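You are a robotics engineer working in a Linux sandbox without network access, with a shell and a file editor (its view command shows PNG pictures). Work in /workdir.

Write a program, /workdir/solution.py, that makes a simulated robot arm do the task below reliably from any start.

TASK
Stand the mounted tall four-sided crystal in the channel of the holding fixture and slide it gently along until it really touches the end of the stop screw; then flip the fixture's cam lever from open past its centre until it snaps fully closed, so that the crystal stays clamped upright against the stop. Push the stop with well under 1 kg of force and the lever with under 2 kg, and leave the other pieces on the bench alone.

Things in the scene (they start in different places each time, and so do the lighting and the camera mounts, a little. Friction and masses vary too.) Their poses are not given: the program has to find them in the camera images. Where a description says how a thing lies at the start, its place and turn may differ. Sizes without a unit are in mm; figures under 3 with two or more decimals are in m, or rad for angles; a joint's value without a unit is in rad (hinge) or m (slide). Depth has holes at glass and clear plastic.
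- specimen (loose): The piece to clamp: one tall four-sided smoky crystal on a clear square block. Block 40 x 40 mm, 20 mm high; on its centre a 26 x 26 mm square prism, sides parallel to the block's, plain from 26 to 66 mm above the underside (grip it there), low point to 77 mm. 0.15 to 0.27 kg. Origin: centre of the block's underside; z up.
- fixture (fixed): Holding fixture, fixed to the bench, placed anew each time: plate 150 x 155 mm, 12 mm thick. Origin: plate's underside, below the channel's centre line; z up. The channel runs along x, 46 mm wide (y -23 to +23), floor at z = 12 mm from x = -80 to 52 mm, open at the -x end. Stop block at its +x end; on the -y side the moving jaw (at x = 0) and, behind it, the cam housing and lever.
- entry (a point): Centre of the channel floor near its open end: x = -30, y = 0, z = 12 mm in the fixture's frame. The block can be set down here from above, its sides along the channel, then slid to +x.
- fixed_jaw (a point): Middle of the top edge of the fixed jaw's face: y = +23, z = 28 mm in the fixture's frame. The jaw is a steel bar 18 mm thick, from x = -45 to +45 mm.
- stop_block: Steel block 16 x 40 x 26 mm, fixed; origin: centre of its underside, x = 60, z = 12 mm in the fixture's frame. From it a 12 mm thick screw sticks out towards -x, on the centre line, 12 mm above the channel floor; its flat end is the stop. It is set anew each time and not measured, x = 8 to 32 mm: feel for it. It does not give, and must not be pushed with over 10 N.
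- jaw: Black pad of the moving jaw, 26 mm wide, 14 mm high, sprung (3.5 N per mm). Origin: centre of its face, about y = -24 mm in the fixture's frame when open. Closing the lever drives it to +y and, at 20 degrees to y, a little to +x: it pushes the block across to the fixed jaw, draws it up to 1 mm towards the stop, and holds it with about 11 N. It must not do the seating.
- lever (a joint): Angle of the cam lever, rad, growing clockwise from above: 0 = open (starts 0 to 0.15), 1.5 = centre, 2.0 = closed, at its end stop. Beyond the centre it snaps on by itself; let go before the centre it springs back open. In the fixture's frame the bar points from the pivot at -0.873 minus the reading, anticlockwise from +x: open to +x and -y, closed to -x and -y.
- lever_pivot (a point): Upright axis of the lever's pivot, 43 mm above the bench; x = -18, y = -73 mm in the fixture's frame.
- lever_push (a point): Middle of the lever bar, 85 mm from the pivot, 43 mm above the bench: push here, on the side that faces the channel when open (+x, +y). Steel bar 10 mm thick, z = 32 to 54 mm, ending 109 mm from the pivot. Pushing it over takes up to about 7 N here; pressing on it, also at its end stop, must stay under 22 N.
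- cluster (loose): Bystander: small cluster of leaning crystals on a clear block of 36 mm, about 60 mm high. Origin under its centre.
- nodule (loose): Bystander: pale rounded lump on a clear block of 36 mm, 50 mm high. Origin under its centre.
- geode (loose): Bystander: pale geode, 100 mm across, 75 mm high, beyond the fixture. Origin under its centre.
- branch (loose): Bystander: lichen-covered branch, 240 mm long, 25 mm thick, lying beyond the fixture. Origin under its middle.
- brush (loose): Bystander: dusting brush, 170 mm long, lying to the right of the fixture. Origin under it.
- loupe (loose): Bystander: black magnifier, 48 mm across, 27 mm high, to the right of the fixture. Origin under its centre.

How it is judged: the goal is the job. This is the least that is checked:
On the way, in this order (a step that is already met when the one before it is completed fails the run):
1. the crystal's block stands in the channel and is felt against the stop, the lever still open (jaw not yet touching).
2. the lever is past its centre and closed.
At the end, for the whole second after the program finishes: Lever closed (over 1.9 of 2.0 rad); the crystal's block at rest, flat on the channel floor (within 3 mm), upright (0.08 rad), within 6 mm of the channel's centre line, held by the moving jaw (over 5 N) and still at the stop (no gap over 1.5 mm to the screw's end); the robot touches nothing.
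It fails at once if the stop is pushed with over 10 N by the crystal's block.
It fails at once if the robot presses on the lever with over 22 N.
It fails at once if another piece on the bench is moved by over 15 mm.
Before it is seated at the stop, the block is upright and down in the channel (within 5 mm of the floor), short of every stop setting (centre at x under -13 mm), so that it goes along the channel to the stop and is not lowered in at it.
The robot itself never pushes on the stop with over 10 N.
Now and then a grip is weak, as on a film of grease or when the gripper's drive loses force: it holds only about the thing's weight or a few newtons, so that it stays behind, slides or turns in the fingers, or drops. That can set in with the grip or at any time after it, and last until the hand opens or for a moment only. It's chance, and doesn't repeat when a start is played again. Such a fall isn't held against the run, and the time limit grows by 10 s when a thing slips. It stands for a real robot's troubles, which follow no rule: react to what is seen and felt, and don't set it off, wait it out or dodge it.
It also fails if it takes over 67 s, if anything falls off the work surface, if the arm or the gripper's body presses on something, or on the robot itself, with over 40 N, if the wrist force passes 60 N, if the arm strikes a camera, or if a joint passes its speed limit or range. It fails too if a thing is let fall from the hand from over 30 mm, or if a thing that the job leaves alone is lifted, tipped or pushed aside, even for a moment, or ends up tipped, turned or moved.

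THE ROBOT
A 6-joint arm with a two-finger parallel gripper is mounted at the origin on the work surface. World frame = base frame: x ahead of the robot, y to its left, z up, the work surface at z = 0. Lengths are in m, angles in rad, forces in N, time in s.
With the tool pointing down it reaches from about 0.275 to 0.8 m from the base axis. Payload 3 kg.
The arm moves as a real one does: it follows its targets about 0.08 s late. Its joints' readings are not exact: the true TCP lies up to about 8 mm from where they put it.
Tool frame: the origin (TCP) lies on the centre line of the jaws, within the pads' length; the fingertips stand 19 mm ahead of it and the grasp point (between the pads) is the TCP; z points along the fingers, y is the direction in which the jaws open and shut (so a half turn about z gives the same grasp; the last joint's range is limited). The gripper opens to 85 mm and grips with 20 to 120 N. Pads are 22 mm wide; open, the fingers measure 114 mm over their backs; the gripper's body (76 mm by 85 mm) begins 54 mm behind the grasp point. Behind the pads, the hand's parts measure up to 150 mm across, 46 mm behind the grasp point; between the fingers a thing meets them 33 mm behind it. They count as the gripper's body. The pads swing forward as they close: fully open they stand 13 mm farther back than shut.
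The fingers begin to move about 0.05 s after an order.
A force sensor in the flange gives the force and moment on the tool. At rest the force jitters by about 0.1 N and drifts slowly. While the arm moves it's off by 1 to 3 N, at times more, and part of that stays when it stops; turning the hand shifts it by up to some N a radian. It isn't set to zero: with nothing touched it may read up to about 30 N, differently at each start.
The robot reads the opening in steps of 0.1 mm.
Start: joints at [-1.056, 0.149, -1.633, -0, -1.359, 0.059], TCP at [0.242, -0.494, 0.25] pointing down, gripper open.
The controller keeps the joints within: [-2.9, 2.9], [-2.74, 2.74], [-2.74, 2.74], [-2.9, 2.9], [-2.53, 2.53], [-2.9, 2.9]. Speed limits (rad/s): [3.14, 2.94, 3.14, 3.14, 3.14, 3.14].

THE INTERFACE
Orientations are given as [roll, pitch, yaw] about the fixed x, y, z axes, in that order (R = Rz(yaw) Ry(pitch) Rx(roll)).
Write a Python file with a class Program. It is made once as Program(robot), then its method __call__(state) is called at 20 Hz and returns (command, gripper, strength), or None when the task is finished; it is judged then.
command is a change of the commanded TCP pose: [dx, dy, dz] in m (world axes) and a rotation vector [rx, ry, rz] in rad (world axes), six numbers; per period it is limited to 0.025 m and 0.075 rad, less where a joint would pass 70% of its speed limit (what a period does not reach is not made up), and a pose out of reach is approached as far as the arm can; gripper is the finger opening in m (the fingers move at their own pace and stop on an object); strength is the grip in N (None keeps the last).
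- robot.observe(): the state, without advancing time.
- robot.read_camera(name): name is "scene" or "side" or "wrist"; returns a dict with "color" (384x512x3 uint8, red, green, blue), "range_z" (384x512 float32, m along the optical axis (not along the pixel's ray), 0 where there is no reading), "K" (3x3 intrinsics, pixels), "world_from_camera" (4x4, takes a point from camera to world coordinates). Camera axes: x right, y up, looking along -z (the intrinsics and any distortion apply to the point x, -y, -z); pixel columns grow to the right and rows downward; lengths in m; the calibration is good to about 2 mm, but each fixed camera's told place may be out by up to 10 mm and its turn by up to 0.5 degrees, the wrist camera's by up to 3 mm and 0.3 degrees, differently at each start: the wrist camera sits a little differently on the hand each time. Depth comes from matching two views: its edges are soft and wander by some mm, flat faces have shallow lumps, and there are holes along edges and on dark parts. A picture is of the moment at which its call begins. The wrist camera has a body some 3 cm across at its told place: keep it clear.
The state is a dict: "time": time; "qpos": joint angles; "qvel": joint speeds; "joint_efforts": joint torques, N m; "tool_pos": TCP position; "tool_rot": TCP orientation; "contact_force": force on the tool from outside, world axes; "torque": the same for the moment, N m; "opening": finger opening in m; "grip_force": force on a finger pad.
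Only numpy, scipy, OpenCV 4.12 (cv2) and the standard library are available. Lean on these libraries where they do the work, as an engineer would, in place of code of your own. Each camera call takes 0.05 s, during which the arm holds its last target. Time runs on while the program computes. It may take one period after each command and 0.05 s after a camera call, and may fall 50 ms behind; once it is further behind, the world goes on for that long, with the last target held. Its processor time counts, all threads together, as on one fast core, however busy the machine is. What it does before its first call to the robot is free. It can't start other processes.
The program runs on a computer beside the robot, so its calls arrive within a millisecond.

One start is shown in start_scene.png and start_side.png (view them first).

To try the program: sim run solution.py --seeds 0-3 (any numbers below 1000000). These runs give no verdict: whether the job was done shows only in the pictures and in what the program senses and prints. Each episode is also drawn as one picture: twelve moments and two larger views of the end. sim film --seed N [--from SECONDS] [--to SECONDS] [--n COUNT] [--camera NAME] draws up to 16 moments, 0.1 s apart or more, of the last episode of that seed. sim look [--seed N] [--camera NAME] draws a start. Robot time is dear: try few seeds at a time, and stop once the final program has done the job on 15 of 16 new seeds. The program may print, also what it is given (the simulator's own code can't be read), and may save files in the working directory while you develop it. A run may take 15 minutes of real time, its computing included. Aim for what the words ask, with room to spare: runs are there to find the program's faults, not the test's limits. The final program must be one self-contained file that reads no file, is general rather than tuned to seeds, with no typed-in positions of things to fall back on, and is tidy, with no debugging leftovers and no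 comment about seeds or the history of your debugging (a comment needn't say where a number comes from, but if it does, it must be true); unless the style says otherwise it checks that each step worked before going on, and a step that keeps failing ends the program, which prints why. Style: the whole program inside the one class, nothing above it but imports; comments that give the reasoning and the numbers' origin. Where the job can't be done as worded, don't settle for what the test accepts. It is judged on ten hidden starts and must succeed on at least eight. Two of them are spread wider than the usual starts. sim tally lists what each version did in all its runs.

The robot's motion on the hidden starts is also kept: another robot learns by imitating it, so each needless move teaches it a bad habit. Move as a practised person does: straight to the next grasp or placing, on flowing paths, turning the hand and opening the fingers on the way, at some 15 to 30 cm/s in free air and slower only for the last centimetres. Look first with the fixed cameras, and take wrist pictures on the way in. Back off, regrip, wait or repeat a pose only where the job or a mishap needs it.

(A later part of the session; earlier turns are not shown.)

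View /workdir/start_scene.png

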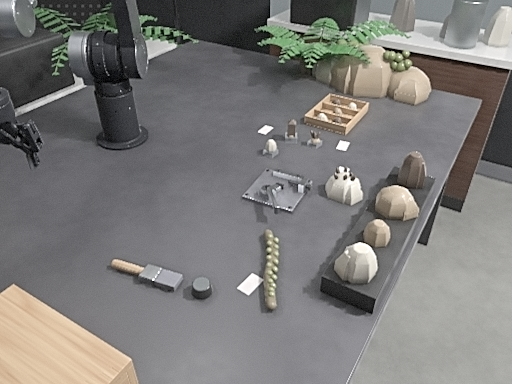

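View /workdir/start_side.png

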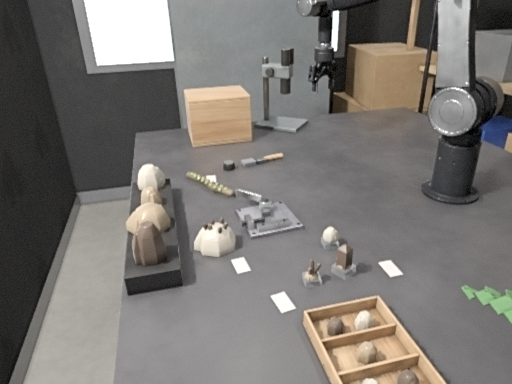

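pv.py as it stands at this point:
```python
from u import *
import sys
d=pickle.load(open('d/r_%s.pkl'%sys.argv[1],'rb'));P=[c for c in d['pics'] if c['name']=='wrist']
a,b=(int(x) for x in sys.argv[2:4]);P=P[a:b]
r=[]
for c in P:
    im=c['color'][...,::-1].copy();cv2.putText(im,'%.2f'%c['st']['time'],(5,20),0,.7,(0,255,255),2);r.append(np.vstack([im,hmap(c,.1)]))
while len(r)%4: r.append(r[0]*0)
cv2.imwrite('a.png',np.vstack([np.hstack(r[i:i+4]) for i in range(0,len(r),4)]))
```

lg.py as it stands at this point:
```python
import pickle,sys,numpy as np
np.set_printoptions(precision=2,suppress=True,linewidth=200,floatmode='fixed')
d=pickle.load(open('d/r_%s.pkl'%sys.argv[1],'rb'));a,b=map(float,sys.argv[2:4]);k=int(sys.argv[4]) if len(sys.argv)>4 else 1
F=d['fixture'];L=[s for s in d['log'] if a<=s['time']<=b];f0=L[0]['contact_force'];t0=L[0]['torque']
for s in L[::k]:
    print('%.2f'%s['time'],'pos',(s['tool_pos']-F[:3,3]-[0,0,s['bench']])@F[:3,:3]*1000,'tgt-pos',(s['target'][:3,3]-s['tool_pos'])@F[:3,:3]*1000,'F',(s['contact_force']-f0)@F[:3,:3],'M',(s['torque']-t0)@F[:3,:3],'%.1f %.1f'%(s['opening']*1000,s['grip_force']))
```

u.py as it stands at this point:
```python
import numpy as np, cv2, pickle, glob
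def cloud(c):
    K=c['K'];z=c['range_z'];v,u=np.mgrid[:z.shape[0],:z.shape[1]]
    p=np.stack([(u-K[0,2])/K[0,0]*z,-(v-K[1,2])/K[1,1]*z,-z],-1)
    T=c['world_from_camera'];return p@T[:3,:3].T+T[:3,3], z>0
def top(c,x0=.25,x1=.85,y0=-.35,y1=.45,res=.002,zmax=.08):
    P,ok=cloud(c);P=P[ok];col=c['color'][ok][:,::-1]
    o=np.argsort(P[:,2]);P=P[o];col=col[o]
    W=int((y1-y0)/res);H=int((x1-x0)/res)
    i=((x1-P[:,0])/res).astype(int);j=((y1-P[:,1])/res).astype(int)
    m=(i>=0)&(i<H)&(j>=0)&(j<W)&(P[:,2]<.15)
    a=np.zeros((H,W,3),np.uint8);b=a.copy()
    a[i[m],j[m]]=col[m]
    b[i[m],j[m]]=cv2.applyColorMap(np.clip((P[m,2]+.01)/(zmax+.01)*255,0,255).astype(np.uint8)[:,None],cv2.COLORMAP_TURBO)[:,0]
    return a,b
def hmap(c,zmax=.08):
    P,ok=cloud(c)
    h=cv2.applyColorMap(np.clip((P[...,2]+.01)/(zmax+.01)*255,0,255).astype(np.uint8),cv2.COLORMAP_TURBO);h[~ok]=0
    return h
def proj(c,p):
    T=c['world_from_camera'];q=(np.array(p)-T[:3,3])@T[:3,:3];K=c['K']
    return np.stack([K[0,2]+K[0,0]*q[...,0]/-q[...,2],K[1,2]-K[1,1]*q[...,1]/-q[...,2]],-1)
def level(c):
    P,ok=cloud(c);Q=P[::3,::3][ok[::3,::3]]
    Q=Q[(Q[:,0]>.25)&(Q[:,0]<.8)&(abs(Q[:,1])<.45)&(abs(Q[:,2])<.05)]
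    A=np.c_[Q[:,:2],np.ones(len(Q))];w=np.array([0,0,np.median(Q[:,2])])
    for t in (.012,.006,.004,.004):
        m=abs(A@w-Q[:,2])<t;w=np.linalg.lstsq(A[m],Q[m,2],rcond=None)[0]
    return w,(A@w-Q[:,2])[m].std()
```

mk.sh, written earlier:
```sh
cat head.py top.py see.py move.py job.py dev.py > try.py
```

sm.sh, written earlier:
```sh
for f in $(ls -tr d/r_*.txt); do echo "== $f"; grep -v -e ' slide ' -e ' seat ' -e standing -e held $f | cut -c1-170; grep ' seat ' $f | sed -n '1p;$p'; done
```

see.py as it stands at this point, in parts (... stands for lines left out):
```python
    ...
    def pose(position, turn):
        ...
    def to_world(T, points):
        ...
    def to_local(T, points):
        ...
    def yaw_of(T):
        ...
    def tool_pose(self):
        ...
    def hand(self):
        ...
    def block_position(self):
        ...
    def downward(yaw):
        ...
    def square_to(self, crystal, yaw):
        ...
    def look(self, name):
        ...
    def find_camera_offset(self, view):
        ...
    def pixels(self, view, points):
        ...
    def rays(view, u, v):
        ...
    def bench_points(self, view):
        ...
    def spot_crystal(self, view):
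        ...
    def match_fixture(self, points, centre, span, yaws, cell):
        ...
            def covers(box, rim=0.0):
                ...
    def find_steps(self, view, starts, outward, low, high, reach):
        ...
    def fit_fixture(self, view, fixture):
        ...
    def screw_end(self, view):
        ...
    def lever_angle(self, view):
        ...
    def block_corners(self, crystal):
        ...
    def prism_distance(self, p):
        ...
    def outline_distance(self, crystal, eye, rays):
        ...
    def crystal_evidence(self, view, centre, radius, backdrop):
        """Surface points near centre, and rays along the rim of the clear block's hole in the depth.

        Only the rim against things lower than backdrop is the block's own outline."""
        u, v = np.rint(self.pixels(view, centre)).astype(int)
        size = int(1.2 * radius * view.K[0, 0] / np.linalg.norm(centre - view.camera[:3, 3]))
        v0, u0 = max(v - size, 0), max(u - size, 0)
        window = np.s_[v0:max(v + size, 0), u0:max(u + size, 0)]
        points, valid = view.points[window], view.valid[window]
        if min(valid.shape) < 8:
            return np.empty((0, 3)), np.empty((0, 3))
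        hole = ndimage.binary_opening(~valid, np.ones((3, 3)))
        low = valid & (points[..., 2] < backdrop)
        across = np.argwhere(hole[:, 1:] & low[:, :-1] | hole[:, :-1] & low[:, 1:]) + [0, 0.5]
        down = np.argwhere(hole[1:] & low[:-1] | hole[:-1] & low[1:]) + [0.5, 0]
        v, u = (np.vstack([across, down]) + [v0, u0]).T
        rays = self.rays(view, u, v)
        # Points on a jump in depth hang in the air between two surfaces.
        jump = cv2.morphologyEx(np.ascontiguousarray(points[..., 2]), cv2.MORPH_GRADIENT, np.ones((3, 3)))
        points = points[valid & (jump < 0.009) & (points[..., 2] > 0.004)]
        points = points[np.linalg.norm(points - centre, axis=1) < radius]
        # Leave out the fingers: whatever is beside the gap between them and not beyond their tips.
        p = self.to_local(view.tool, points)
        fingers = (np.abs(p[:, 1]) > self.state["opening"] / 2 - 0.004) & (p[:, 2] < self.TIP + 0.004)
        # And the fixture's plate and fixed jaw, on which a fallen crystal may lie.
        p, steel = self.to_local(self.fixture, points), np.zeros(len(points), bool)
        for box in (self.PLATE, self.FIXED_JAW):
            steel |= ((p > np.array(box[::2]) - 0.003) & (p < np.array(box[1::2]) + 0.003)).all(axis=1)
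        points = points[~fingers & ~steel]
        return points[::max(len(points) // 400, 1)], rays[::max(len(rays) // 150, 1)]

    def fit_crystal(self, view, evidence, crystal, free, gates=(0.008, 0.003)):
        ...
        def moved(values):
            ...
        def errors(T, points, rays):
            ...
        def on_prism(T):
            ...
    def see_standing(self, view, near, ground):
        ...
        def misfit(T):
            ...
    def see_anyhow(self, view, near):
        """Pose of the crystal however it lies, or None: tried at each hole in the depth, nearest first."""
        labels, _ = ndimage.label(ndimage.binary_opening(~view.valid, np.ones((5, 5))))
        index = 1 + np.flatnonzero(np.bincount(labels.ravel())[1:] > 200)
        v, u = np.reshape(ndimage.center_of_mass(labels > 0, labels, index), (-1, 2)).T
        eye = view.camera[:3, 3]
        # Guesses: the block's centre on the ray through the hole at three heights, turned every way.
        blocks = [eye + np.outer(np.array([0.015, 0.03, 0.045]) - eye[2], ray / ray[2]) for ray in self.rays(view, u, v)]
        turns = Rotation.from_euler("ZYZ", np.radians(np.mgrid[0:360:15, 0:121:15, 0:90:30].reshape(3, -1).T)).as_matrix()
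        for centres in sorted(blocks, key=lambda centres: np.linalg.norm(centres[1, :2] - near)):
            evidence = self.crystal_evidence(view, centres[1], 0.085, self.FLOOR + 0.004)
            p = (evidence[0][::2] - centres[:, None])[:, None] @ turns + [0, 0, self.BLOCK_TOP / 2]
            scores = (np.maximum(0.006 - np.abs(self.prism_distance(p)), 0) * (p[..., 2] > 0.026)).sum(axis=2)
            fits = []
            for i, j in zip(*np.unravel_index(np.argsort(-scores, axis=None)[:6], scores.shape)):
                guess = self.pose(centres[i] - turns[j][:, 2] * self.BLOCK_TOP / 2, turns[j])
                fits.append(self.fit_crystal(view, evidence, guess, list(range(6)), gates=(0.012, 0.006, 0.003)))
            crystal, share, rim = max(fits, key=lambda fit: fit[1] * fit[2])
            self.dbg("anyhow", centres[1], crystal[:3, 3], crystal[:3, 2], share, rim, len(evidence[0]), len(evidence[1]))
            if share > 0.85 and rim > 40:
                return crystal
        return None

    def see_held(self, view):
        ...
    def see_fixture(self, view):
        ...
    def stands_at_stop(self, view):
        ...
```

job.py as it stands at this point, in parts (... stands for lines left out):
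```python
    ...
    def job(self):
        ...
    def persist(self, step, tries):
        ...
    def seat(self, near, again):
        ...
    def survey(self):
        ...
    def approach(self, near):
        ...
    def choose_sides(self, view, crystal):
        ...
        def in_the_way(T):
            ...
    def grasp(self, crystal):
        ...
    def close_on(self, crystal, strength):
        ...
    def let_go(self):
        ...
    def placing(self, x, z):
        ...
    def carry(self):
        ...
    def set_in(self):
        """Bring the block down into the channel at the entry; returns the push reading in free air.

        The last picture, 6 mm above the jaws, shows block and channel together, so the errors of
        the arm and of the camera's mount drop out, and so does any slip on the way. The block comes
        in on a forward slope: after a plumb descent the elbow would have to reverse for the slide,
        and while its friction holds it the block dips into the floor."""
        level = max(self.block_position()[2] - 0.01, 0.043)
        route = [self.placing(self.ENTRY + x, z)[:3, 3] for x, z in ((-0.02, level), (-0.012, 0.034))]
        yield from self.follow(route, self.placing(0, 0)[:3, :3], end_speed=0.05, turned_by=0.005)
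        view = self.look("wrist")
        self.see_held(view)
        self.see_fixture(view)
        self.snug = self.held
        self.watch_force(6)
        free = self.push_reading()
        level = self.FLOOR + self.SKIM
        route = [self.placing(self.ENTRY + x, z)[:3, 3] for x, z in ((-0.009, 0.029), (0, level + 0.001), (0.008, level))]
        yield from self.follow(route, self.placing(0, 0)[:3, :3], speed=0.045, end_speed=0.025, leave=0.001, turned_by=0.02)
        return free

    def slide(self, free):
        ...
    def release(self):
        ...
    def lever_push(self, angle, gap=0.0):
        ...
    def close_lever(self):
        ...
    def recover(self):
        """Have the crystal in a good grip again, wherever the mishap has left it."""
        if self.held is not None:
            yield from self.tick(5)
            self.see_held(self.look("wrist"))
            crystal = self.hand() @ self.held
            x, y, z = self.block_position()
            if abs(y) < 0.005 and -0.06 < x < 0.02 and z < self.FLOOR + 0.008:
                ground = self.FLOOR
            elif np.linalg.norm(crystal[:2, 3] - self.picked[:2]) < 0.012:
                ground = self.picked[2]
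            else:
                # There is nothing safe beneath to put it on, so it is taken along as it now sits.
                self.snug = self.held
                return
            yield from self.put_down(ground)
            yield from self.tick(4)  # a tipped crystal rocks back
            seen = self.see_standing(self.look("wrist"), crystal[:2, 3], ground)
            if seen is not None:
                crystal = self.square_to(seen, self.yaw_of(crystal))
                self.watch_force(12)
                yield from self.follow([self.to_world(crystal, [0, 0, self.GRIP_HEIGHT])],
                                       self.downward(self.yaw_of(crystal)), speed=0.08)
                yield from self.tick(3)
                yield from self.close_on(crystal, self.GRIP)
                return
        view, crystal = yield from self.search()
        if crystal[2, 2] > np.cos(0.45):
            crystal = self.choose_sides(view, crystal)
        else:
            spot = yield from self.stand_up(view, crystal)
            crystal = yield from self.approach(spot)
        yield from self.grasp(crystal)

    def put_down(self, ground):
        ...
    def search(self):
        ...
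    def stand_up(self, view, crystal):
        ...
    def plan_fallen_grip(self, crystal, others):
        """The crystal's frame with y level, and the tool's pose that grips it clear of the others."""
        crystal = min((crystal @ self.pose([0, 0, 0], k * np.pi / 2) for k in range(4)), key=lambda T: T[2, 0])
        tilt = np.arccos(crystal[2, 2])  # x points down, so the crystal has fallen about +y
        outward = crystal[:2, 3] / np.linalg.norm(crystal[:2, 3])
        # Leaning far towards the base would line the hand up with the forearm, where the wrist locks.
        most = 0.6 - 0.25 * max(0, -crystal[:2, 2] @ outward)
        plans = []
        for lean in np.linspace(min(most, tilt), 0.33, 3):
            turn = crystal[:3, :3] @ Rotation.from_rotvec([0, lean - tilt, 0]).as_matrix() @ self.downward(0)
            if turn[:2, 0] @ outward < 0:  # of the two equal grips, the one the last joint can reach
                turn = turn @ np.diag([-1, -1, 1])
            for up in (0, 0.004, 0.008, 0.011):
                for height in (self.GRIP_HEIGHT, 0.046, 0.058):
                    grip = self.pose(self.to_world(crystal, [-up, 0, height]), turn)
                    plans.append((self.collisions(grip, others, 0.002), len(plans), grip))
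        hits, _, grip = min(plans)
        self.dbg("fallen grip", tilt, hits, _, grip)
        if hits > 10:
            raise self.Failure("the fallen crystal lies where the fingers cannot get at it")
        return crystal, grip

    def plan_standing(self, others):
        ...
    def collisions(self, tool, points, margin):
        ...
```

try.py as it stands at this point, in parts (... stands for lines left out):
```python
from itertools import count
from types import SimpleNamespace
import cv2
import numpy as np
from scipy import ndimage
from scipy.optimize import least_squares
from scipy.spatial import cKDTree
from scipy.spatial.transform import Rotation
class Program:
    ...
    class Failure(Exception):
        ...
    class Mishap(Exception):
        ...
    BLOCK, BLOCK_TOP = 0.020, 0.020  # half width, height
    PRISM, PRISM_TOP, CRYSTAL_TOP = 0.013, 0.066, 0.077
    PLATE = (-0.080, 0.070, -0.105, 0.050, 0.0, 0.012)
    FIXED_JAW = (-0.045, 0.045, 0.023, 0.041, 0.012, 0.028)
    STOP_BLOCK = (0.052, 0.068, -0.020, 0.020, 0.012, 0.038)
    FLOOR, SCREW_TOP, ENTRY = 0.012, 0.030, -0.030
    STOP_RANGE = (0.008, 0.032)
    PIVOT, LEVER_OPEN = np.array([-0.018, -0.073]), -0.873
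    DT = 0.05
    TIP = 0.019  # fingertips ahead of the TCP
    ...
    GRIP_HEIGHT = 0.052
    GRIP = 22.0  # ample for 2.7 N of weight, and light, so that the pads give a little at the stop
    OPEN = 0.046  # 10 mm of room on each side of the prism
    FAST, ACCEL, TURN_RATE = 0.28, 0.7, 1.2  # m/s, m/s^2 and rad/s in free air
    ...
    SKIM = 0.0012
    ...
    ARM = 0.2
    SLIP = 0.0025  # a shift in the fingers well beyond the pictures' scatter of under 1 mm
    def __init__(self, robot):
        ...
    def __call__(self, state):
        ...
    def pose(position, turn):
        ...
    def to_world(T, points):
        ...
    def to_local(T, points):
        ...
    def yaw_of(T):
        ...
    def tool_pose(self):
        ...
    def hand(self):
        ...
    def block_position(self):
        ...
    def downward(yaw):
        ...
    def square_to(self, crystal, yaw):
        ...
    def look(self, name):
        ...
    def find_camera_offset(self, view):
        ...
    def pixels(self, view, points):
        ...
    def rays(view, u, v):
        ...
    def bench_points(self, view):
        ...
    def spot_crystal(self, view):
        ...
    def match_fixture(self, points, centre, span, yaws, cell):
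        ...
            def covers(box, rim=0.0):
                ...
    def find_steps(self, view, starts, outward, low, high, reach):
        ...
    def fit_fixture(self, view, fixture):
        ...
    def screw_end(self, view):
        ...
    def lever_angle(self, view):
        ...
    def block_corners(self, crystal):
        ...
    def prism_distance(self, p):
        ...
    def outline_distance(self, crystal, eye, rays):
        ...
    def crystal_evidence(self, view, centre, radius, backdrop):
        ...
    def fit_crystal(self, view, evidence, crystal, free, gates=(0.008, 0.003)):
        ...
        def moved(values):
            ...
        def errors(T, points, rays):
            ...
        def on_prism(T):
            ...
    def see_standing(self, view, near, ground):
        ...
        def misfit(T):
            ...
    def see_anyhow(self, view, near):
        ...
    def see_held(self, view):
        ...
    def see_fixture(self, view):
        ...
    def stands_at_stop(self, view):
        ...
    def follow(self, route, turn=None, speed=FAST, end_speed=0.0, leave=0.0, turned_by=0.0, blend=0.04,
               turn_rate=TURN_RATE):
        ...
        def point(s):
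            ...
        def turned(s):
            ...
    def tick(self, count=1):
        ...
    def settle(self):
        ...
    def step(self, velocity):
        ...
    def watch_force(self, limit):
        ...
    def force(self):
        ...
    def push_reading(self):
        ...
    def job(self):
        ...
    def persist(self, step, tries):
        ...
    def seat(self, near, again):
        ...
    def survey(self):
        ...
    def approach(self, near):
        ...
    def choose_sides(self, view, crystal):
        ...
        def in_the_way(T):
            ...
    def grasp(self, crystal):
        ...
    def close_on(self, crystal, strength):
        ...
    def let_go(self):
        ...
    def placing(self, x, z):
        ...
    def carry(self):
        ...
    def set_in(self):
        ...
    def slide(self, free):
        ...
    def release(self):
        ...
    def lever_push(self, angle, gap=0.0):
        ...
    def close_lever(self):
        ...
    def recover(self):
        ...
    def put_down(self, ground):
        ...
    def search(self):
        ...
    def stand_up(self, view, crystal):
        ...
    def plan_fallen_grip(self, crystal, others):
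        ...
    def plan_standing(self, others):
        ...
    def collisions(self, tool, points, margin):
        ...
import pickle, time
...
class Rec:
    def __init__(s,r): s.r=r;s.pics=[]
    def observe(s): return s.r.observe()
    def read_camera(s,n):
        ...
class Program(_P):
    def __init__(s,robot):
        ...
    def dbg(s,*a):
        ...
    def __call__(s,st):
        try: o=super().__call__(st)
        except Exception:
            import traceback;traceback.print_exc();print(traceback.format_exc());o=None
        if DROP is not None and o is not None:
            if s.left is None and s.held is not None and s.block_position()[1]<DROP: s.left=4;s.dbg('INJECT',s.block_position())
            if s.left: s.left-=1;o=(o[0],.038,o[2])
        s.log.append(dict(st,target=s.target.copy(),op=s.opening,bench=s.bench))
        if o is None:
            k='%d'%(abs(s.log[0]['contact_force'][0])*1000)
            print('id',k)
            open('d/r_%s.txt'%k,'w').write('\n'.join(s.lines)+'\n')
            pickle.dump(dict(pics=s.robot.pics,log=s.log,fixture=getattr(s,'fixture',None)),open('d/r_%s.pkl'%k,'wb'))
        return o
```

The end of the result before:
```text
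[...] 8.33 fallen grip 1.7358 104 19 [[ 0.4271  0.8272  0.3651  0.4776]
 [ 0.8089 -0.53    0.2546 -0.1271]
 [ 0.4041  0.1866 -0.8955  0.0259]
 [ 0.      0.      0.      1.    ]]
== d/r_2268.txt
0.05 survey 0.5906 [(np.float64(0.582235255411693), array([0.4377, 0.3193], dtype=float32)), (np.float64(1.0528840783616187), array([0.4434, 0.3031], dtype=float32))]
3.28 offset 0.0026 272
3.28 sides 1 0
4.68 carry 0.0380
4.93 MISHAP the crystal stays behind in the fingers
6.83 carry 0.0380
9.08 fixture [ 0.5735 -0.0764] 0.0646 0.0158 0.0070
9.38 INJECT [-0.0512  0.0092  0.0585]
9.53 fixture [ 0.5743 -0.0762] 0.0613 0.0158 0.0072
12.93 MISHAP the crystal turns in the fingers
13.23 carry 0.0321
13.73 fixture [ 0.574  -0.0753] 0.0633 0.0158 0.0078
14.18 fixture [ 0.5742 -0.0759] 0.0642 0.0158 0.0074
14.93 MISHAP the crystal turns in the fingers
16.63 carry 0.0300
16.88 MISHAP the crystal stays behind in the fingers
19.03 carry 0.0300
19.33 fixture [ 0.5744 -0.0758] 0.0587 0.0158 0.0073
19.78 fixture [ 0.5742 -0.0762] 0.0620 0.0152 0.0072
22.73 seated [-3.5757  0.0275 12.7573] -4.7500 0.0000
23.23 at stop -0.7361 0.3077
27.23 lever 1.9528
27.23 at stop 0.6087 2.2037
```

```bash
cd /workdir; python3 pv.py 6281 -4 99; cp a.png b.png; python3 pv.py 3595 -4 99; python3 -c "
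import cv2,numpy as np
cv2.imwrite('a.png',np.vstack([cv2.imread('b.png'),cv2.imread('a.png')]))"; grep -v ' slide ' d/r_2268.txt | cut -c1-100 | sed -n '5,50p'; python3 lg.py 2268 14.2 17.2 2
```

View /workdir/a.png

```text
3.78 standing 1.0000 132 450 148
4.68 carry 0.0380
4.93 held [0.0017 0.0005 0.0571] -0.0076 1.0000 146
4.93 MISHAP the crystal stays behind in the fingers
5.23 held [-0.0024  0.0024  0.0779] -0.0081 0.9738 144
5.98 standing 0.9973 154 401 166
6.83 carry 0.0380
7.08 held [0.0003 0.0004 0.0525] 0.0004 1.0000 144
9.08 held [0.0003 0.0004 0.0526] 0.0016 1.0000 144
9.08 fixture [ 0.5735 -0.0764] 0.0646 0.0158 0.0070
9.38 INJECT [-0.0512  0.0092  0.0585]
9.53 held [-0.0026  0.0039  0.0847] -0.0303 0.9976 139
9.53 fixture [ 0.5743 -0.0762] 0.0613 0.0158 0.0072
12.93 held [-0.0122  0.0039  0.0736] -0.0261 0.9091 44
12.93 MISHAP the crystal turns in the fingers
13.23 held [-0.0118  0.0032  0.0731] -0.0408 0.9399 71
13.23 carry 0.0321
13.53 held [-0.0115  0.0034  0.0728] -0.0447 0.9401 65
13.73 held [-0.0106  0.0033  0.0727] -0.0642 0.9254 66
13.73 fixture [ 0.574  -0.0753] 0.0633 0.0158 0.0078
14.18 held [-0.0123  0.003   0.0735] -0.0264 0.9651 70
14.18 fixture [ 0.5742 -0.0759] 0.0642 0.0158 0.0074
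14.93 held [-0.016   0.0031  0.0732] 0.0319 0.9598 48
14.93 MISHAP the crystal turns in the fingers
15.23 held [-0.0208  0.0022  0.0726] 0.1073 0.9952 47
15.58 standing 1.0000 108 407 125
16.63 carry 0.0300
16.88 held [0.0024 0.0004 0.0575] -0.0337 1.0000 137
16.88 MISHAP the crystal stays behind in the fingers
17.18 held [0.0024 0.0004 0.0576] -0.0321 1.0000 147
18.38 standing 1.0000 167 407 187
19.03 carry 0.0300
19.28 held [0.0028 0.0005 0.0505] -0.0052 1.0000 135
19.33 held [0.0028 0.0005 0.0505] -0.0042 1.0000 148
19.33 fixture [ 0.5744 -0.0758] 0.0587 0.0158 0.0073
19.78 held [0.0028 0.0005 0.0506] -0.0033 1.0000 148
19.78 fixture [ 0.5742 -0.0762] 0.0620 0.0152 0.0072
22.73 held [0.0028 0.0005 0.0506] -0.0057 1.0000 96
22.73 seated [-3.5757  0.0275 12.7573] -4.7500 0.0000
23.23 standing 1.0000 121 422 126
23.23 at stop -0.7361 0.3077
27.23 lever 1.9528
27.23 standing 1.0000 86 414 86
27.23 at stop 0.6087 2.2037
14.28 pos [-28.74   7.43 111.04] tgt-pos [ 3.03 -3.66 -7.01] F [0.00 0.00 0.00] M [0.00 0.00 0.00] 25.5 21.3
14.38 pos [-26.15   6.51 106.60] tgt-pos [ 2.65 -3.09 -6.47] F [0.04 0.61 0.86] M [ 0.04  0.09 -0.03] 25.5 21.3
14.48 pos [-20.82   4.04 102.90] tgt-pos [-0.37 -0.70 -6.62] F [ 0.16 -0.08  0.75] M [-0.01 -0.06 -0.01] 25.5 21.4
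14.58 pos [-20.48   3.08  99.21] tgt-pos [ 1.71  0.26 -6.73] F [-0.31 -0.12  0.72] M [ 0.01  0.08 -0.01] 25.5 21.3
14.68 pos [-20.28   2.99  94.87] tgt-pos [ 4.41  0.36 -5.81] F [-0.01 -0.45  1.11] M [ 0.02  0.03 -0.01] 25.5 21.4
14.78 pos [-19.83   2.93  88.72] tgt-pos [ 7.83  0.43 -1.83] F [-0.29 -0.39  0.81] M [0.02 0.09 0.00] 25.5 21.3
14.88 pos [-15.51   2.32  86.20] tgt-pos [7.50 1.05 0.17] F [-1.99 -0.89  5.69] M [-0.07  0.28  0.00] 25.5 21.7
15.03 pos [-7.98  1.34 86.41] tgt-pos [-0.04  2.03 -0.18] F [-1.77  0.90  6.10] M [0.31 0.43 0.00] 25.5 21.1
15.13 pos [-7.68  1.29 86.39] tgt-pos [-0.33  2.08 -0.16] F [-2.20  1.56  6.52] M [ 0.31  0.49 -0.00] 25.5 21.2
15.23 pos [-7.68  1.29 86.38] tgt-pos [-0.33  2.08 -0.16] F [-2.05  1.18  6.39] M [ 0.30  0.49 -0.01] 25.5 21.2
15.38 pos [-7.65  1.28 86.38] tgt-pos [-0.36  2.08 -0.15] F [-0.42  0.25  3.88] M [ 0.02  0.06 -0.02] 31.4 0.0
15.48 pos [-7.66  1.28 86.37] tgt-pos [-0.35  2.08 -0.15] F [-0.39  0.43  3.80] M [ 0.01  0.08 -0.02] 45.3 0.0
15.58 pos [-7.67  1.28 86.35] tgt-pos [-1.58  1.80 -1.36] F [-0.45  0.32  3.47] M [ 0.02  0.08 -0.01] 46.0 0.0
15.73 pos [-7.67  1.42 86.32] tgt-pos [-6.83  0.42 -6.53] F [0.03 0.03 4.02] M [ 0.01  0.04 -0.02] 46.0 0.0
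15.83 pos [-11.21   2.27  81.77] tgt-pos [-8.90 -1.76 -7.52] F [ 0.13 -0.31  4.33] M [ 0.01  0.08 -0.01] 46.0 0.0
15.93 pos [-17.29   3.42  74.90] tgt-pos [-8.43 -4.24 -6.20] F [-0.47 -0.57  2.67] M [-0.01  0.10  0.00] 46.0 0.0
16.03 pos [-22.95   3.85  69.42] tgt-pos [-6.51 -5.55 -4.43] F [ 1.11 -0.00  4.53] M [-0.01  0.10  0.01] 46.0 0.0
16.13 pos [-27.75   2.93  65.04] tgt-pos [-2.71 -4.87 -1.04] F [ 0.13 -0.68  3.29] M [0.00 0.12 0.00] 46.0 0.0
16.23 pos [-29.57   1.40  63.83] tgt-pos [-0.90 -3.34  0.17] F [-0.14 -0.46  3.20] M [-0.00  0.10  0.01] 46.0 0.0
16.33 pos [-29.49  -0.07  64.29] tgt-pos [-0.98 -1.87 -0.29] F [ 0.44 -0.21  3.23] M [-0.01  0.09  0.01] 46.0 0.0
16.43 pos [-29.35  -1.12  64.78] tgt-pos [-1.11 -0.82 -0.78] F [ 0.17 -0.19  3.50] M [0.00 0.10 0.01] 46.0 0.0
16.53 pos [-29.93  -1.67  64.63] tgt-pos [-0.54 -0.27 -0.63] F [0.11 0.26 3.18] M [-0.00  0.10  0.01] 32.7 0.0
16.63 pos [-30.15  -2.00  64.60] tgt-pos [-0.30  0.05  1.15] F [ 1.03 -0.05  0.98] M [-0.00  0.06  0.01] 25.6 24.8
16.73 pos [-30.03  -2.17  65.04] tgt-pos [-0.33  0.21  9.46] F [0.64 0.10 0.42] M [-0.00  0.11  0.00] 25.6 24.7
16.83 pos [-30.62  -2.16  69.82] tgt-pos [ 0.42  0.17 20.02] F [ 0.42 -0.07 -0.16] M [-0.01  0.02  0.00] 25.6 23.4
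16.98 pos [-33.42  -1.73  87.96] tgt-pos [ 3.22 -0.26  2.16] F [ 0.10 -0.82  2.45] M [0.01 0.13 0.02] 25.6 24.1
17.08 pos [-30.60  -2.17  91.83] tgt-pos [ 0.40  0.18 -1.71] F [ 0.09 -0.37  0.38] M [-0.00  0.08  0.00] 25.6 24.1
17.18 pos [-30.52  -2.18  91.81] tgt-pos [ 0.32  0.19 -3.77] F [-0.11 -0.13  0.29] M [-0.00  0.08  0.00] 25.6 24.1
```

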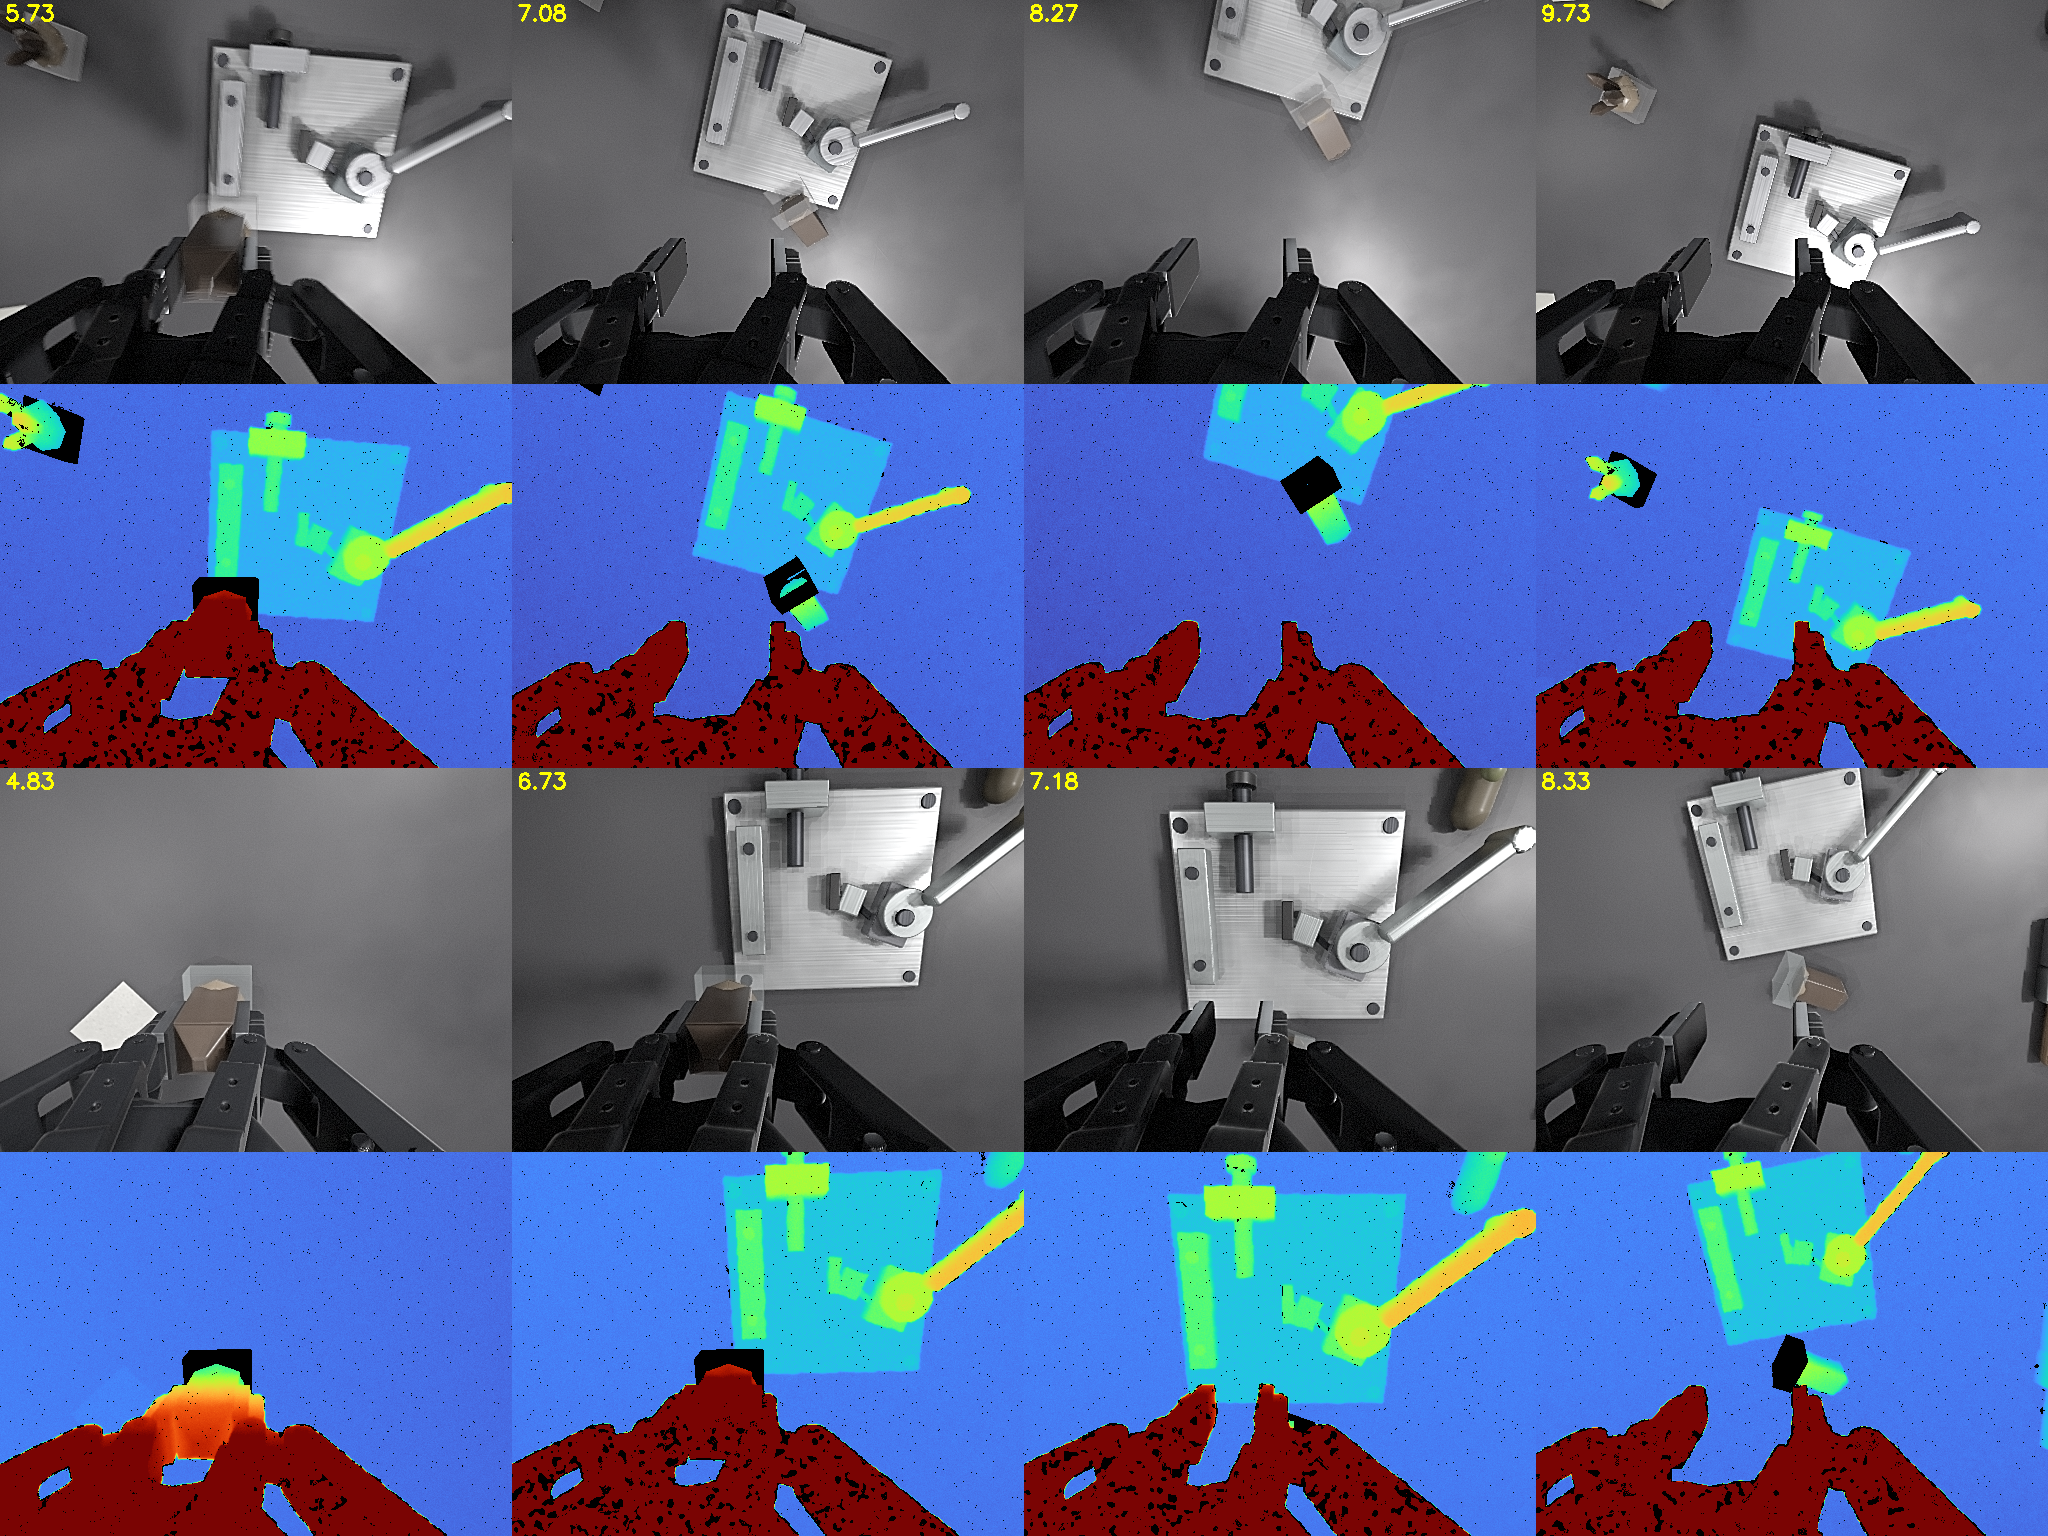

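```bash
cd /workdir; python3 - <<'E'
def rep(f,a,b):
    s=open(f).read();assert s.count(a)==1,(f,a,s.count(a));open(f,'w').write(s.replace(a,b))
rep('see.py','''        # And the fixture's plate and fixed jaw, on which a fallen crystal may lie.
        p, steel = self.to_local(self.fixture, points), np.zeros(len(points), bool)
        for box in (self.PLATE, self.FIXED_JAW):
''','''        # And the fixture, on which a fallen crystal may lie; the cam reaches 28 mm from its pivot.
        p = self.to_local(self.fixture, points)
        steel = (np.linalg.norm(p[:, :2] - self.PIVOT, axis=1) < 0.028) & (p[:, 2] < 0.056)
        for box in (self.PLATE, self.FIXED_JAW, self.STOP_BLOCK):
''')
rep('see.py','''            fits = []
            for i, j in zip(*np.unravel_index(np.argsort(-scores, axis=None)[:6], scores.shape)):
                guess = self.pose(centres[i] - turns[j][:, 2] * self.BLOCK_TOP / 2, turns[j])
                fits.append(self.fit_crystal(view, evidence, guess, list(range(6)), gates=(0.012, 0.006, 0.003)))
''','''            # Of the guesses that best fit the surface, those that best fit the outline are refined.
            guesses = [self.pose(centres[i] - turns[j][:, 2] * self.BLOCK_TOP / 2, turns[j])
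                       for i, j in zip(*np.unravel_index(np.argsort(-scores, axis=None)[:30], scores.shape))]
            guesses.sort(key=lambda T: np.minimum(np.abs(self.outline_distance(T, eye, evidence[1])), 0.008).sum())
            fits = [self.fit_crystal(view, evidence, guess, list(range(6)), gates=(0.012, 0.006, 0.003))
                    for guess in guesses[:8]]
''')
rep('see.py','0:121:15','0:136:15')
rep('job.py','for up in (0, 0.004, 0.008, 0.011):','for up in np.arange(0, 0.018, 0.002):  # the pads\' ends must clear the bench')
rep('job.py','z < self.FLOOR + 0.008','z < self.FLOOR + 0.013')
rep('job.py','''        return free
''','''        if self.held[2, 3] > self.GRIP_HEIGHT + 0.012:
            raise self.Mishap("the crystal has slid too far down to be pushed")
        return free
''')
E
sh mk.sh; cat > t6.py <<'E'
from u import *
import time
exec(open('try.py').read())
for f,ks in (('6281',(-3,-2,-1)),('3595',(-1,))):
  d=pickle.load(open('d/r_%s.pkl'%f,'rb'))
  class R:
    q=[]
    def read_camera(s,n): return s.q.pop(0)
    def observe(s): return s.q[0]['st'] if s.q else d['log'][0]
  r=R();p=_P(r);p.dbg=lambda *a:None
  r.q=d['pics'][:2];p.survey();p.fixture=d['fixture'];r.q=d['pics'][2:3];p.find_camera_offset(p.look('wrist'));p.dbg=lambda *a:print(*a)
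  for k in ks:
    r.q=[d['pics'][k]];v=p.look('wrist');t=time.time();c=p.see_anyhow(v,np.array([.45,0]));print(time.time()-t)
    if c is not None:
        try: next(p.stand_up(v,c))
        except p.Failure as e: print(e)
E
python3 t6.py
```

```text
anyhow [ 0.4353 -0.0317  0.03  ] [ 0.4456 -0.0269  0.0368] [-0.7626 -0.5245 -0.3785] 1.0 172 566 247
0.21323561668395996
fallen grip 1.959008058818996 2 25 [[ 0.7529  0.5635  0.3399  0.4054]
 [ 0.5183 -0.8261  0.2214 -0.0544]
 [ 0.4056  0.0095 -0.914   0.0342]
 [ 0.      0.      0.      1.    ]]
anyhow [ 0.4387 -0.0354  0.03  ] [ 0.446  -0.0282  0.0367] [-0.7609 -0.5292 -0.3754] 1.0 186 532 190
0.17541217803955078
fallen grip 1.9556604858542406 1 24 [[ 0.7499  0.5668  0.3411  0.4014]
 [ 0.522  -0.8238  0.2212 -0.0589]
 [ 0.4064  0.0122 -0.9136  0.032 ]
 [ 0.      0.      0.      1.    ]]
anyhow [0.6201 0.1299 0.03  ] [0.6172 0.1312 0.0324] [0.4316 0.9021 0.005 ] 0.6666666666666666 112 508 151
0.16572880744934082
anyhow [ 0.4988 -0.0969  0.03  ] [ 0.5028 -0.0878  0.0257] [-0.5057 -0.847  -0.1642] 1.0 128 573 148
0.19093036651611328
fallen grip 1.7357728946236386 3 52 [[ 0.4271  0.8272  0.3651  0.4756]
 [ 0.8089 -0.53    0.2546 -0.1274]
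 [ 0.4041  0.1866 -0.8955  0.0337]
 [ 0.      0.      0.      1.    ]]
```

```bash
cd /workdir; python3 - <<'E'
s=open('job.py').read()
a="plans.append((self.collisions(grip, others, 0.002), len(plans), grip))"
assert a in s
open('job.py','w').write(s.replace(a,"# A few hits are only the blur around the crystal's own edges.\n                    plans.append((max(self.collisions(grip, others, 0.002), 6), len(plans), grip))"))
E
sh mk.sh; cat > t7.py <<'E'
from u import *
exec(open('try.py').read())
for f in glob.glob('d/q_*'):
  d=pickle.load(open(f,'rb'))
  class R:
    def read_camera(s,n): return s.c
    def observe(s): return s.c['st']
  r=R();r.c=d['pics'][0];p=_P(r);p.dbg=lambda *a:print(a[2],a[3],round(a[4],2),a[5]);p.fixture=p.pose([2,2,0],0.)
  for k in (1,3,4):
    r.c=d['pics'][k];p.see_anyhow(p.look('wrist'),np.array([.5,-.1]))
E
python3 t7.py; rm d/r_*; for a in "0.055 11" "0.035 12"; do set -- $a; sed "s/^DROP=None/DROP=$1/" try.py > inj.py; sim run inj.py --seeds $2; done; sh sm.sh
```

```text
[0.5293 0.1912 0.0526] [-0.8463  0.5049  0.1696] 0.6 86
[0.524  0.2106 0.033 ] [-0.9053  0.4092  0.1142] 0.82 87
[ 0.6278  0.319  -0.0004] [ 0.0088 -0.0129  0.9999] 1.0 168
[ 0.6261  0.3194 -0.    ] [ 0.0006 -0.0059  1.    ] 1.0 153
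[0.4862 0.1595 0.0279] [-0.2145  0.939   0.2687] 0.47 41
[0.5815 0.1522 0.0194] [0.2455 0.8362 0.4904] 0.65 72
[0.5072 0.1867 0.0461] [-0.9397 -0.2621 -0.2198] 0.65 55
[ 0.6272  0.3554 -0.0005] [-0.0072 -0.0183  0.9998] 1.0 178
[0.5198 0.2106 0.0745] [ 0.8144 -0.1301 -0.5655] 0.34 41
[0.5975 0.2066 0.0326] [-0.2813 -0.9543  0.1005] 0.72 89
[ 0.6252  0.3561 -0.0003] [0.0067 0.0016 1.    ] 1.0 127
[0.6155 0.0553 0.0512] [ 0.0698 -0.1436 -0.9872] 0.67 73
[0.6177 0.0791 0.    ] [ 0.0013 -0.0052  1.    ] 1.0 158
[ 0.6157  0.0798 -0.0001] [0.0025 0.0005 1.    ] 1.0 116
seed 11: ran (30.86 s, 0.46 s of it while the program computed)
  peaks (forces smoothed over 0.04 s; joint_speed as a share of its limit): {'wrist_N': 8.94, 'joint_speed': 0.56}
  printed:
    6.1 s: the crystal has left the fingers.
    The crystal is clamped against the stop.
    id 6281
seed 11 drawn, picture: /workdir/pics/film_32_11.png
1 run
seed 12: ran (37.75 s, 0.55 s of it while the program computed)
  peaks (forces smoothed over 0.04 s; joint_speed as a share of its limit): {'wrist_N': 15.43, 'joint_speed': 0.42}
  printed:
    7.2 s: the crystal is not seen in the fingers.
    7.3 s: the crystal has left the fingers.
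    26.1 s: the crystal stays behind in the fingers.
    The crystal is clamped against the stop.
    id 3595
seed 12 drawn, picture: /workdir/pics/film_33_12.png
1 run
== d/r_6281.txt
0.05 survey 0.4323 [(np.float64(0.5952091000296853), array([0.5527, 0.1274], dtype=float32)), (np.float64(0.7660784927698282), array([0.5324, 0.1079], dtype=float32))]
2.73 offset 0.0019 279
2.73 sides 0 4
4.47 carry 0.0545
5.62 INJECT [-0.0285  0.0525  0.0793]
5.72 fixture [ 0.5254 -0.0019] -0.2498 0.0123 0.0035
6.08 MISHAP the crystal has left the fingers
7.08 anyhow [ 0.4347 -0.0316  0.03  ] [ 0.4448 -0.0265  0.0367] [-0.7464 -0.5504 -0.374 ] 0.9927 172 561 229
7.08 fallen grip 1.9542 6 24 [[ 0.7339  0.5892  0.3379  0.401 ]
 [ 0.5419 -0.8079  0.2317 -0.0585]
 [ 0.4095  0.0131 -0.9122  0.0321]
 [ 0.      0.      0.      1.    ]]
10.66 stand at -1.5320 [[ 0.2598  0.8524 -0.4537  0.3354]
 [ 0.4244 -0.5228 -0.7393 -0.2168]
 [-0.8674 -0.0005 -0.4976  0.0629]
 [ 0.      0.      0.      1.    ]] [[-0.4622  0.8531 -0.2418  0.3408]
 [-0.7559 -0.5217 -0.3955 -0.2084]
 [-0.4636 -0.      0.886   0.0093]
 [ 0.      0.      0.      1.    ]]
19.06 offset 0.0018 284
19.06 sides 0 2
20.46 carry 0.0380
22.06 fixture [ 0.5265 -0.0025] -0.2516 0.0125 0.0032
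22.51 fixture [ 0.5262 -0.0016] -0.2496 0.0127 0.0035
25.06 seated [-7.025  -0.1181 12.7317] -7.2500 0.0000
25.56 at stop -0.8145 -0.1785
29.51 lever 1.9528
29.51 at stop 0.5288 2.2723
== d/r_3595.txt
0.05 survey 0.6003 [(np.float64(0.43451830597571384), array([0.3644, 0.2279], dtype=float32)), (np.float64(0.5091000633580344), array([0.3651, 0.2386], dtype=float32))]
2.94 offset 0.0010 262
2.94 sides 0 3
4.59 carry 0.0376
6.74 fixture [ 0.6038 -0.0829] 0.0330 0.0177 0.0071
6.84 INJECT [-0.0573  0.0338  0.0608]
7.19 MISHAP the crystal is not seen in the fingers
7.29 MISHAP the crystal has left the fingers
8.34 anyhow [ 0.5016 -0.0973  0.03  ] [ 0.5041 -0.0875  0.0218] [-0.4356 -0.8902 -0.1336] 0.9977 131 516 145
8.34 fallen grip 1.7048 6 16 [[ 0.3819  0.8987  0.2158  0.4836]
 [ 0.7733 -0.4386  0.4579 -0.1297]
 [ 0.5062 -0.008  -0.8624  0.0256]
 [ 0.      0.      0.      1.    ]]
12.65 stand at -1.1730 [[-0.2169 -0.8998  0.3787  0.4517]
 [-0.4478  0.4364  0.7804 -0.2236]
 [-0.8674 -0.0003 -0.4976  0.0493]
 [ 0.      0.      0.      1.    ]] [[ 0.4325 -0.9     0.0535  0.4536]
 [ 0.8932  0.4358  0.1104 -0.2196]
 [-0.1227  0.      0.9924  0.0025]
 [ 0.      0.      0.      1.    ]]
24.40 offset 0.0010 268
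24.40 sides 0 3
25.85 carry 0.0298
26.10 MISHAP the crystal stays behind in the fingers
27.65 carry 0.0297
28.80 fixture [ 0.6055 -0.0833] 0.0330 0.0173 0.0071
29.20 fixture [ 0.6046 -0.0826] 0.0327 0.0177 0.0073
31.95 seated [-1.9018  0.2391 12.6454] -2.2500 0.0000
32.45 at stop -0.5000 -0.1471
36.40 lever 1.9598
36.40 at stop 1.1087 2.5679
```

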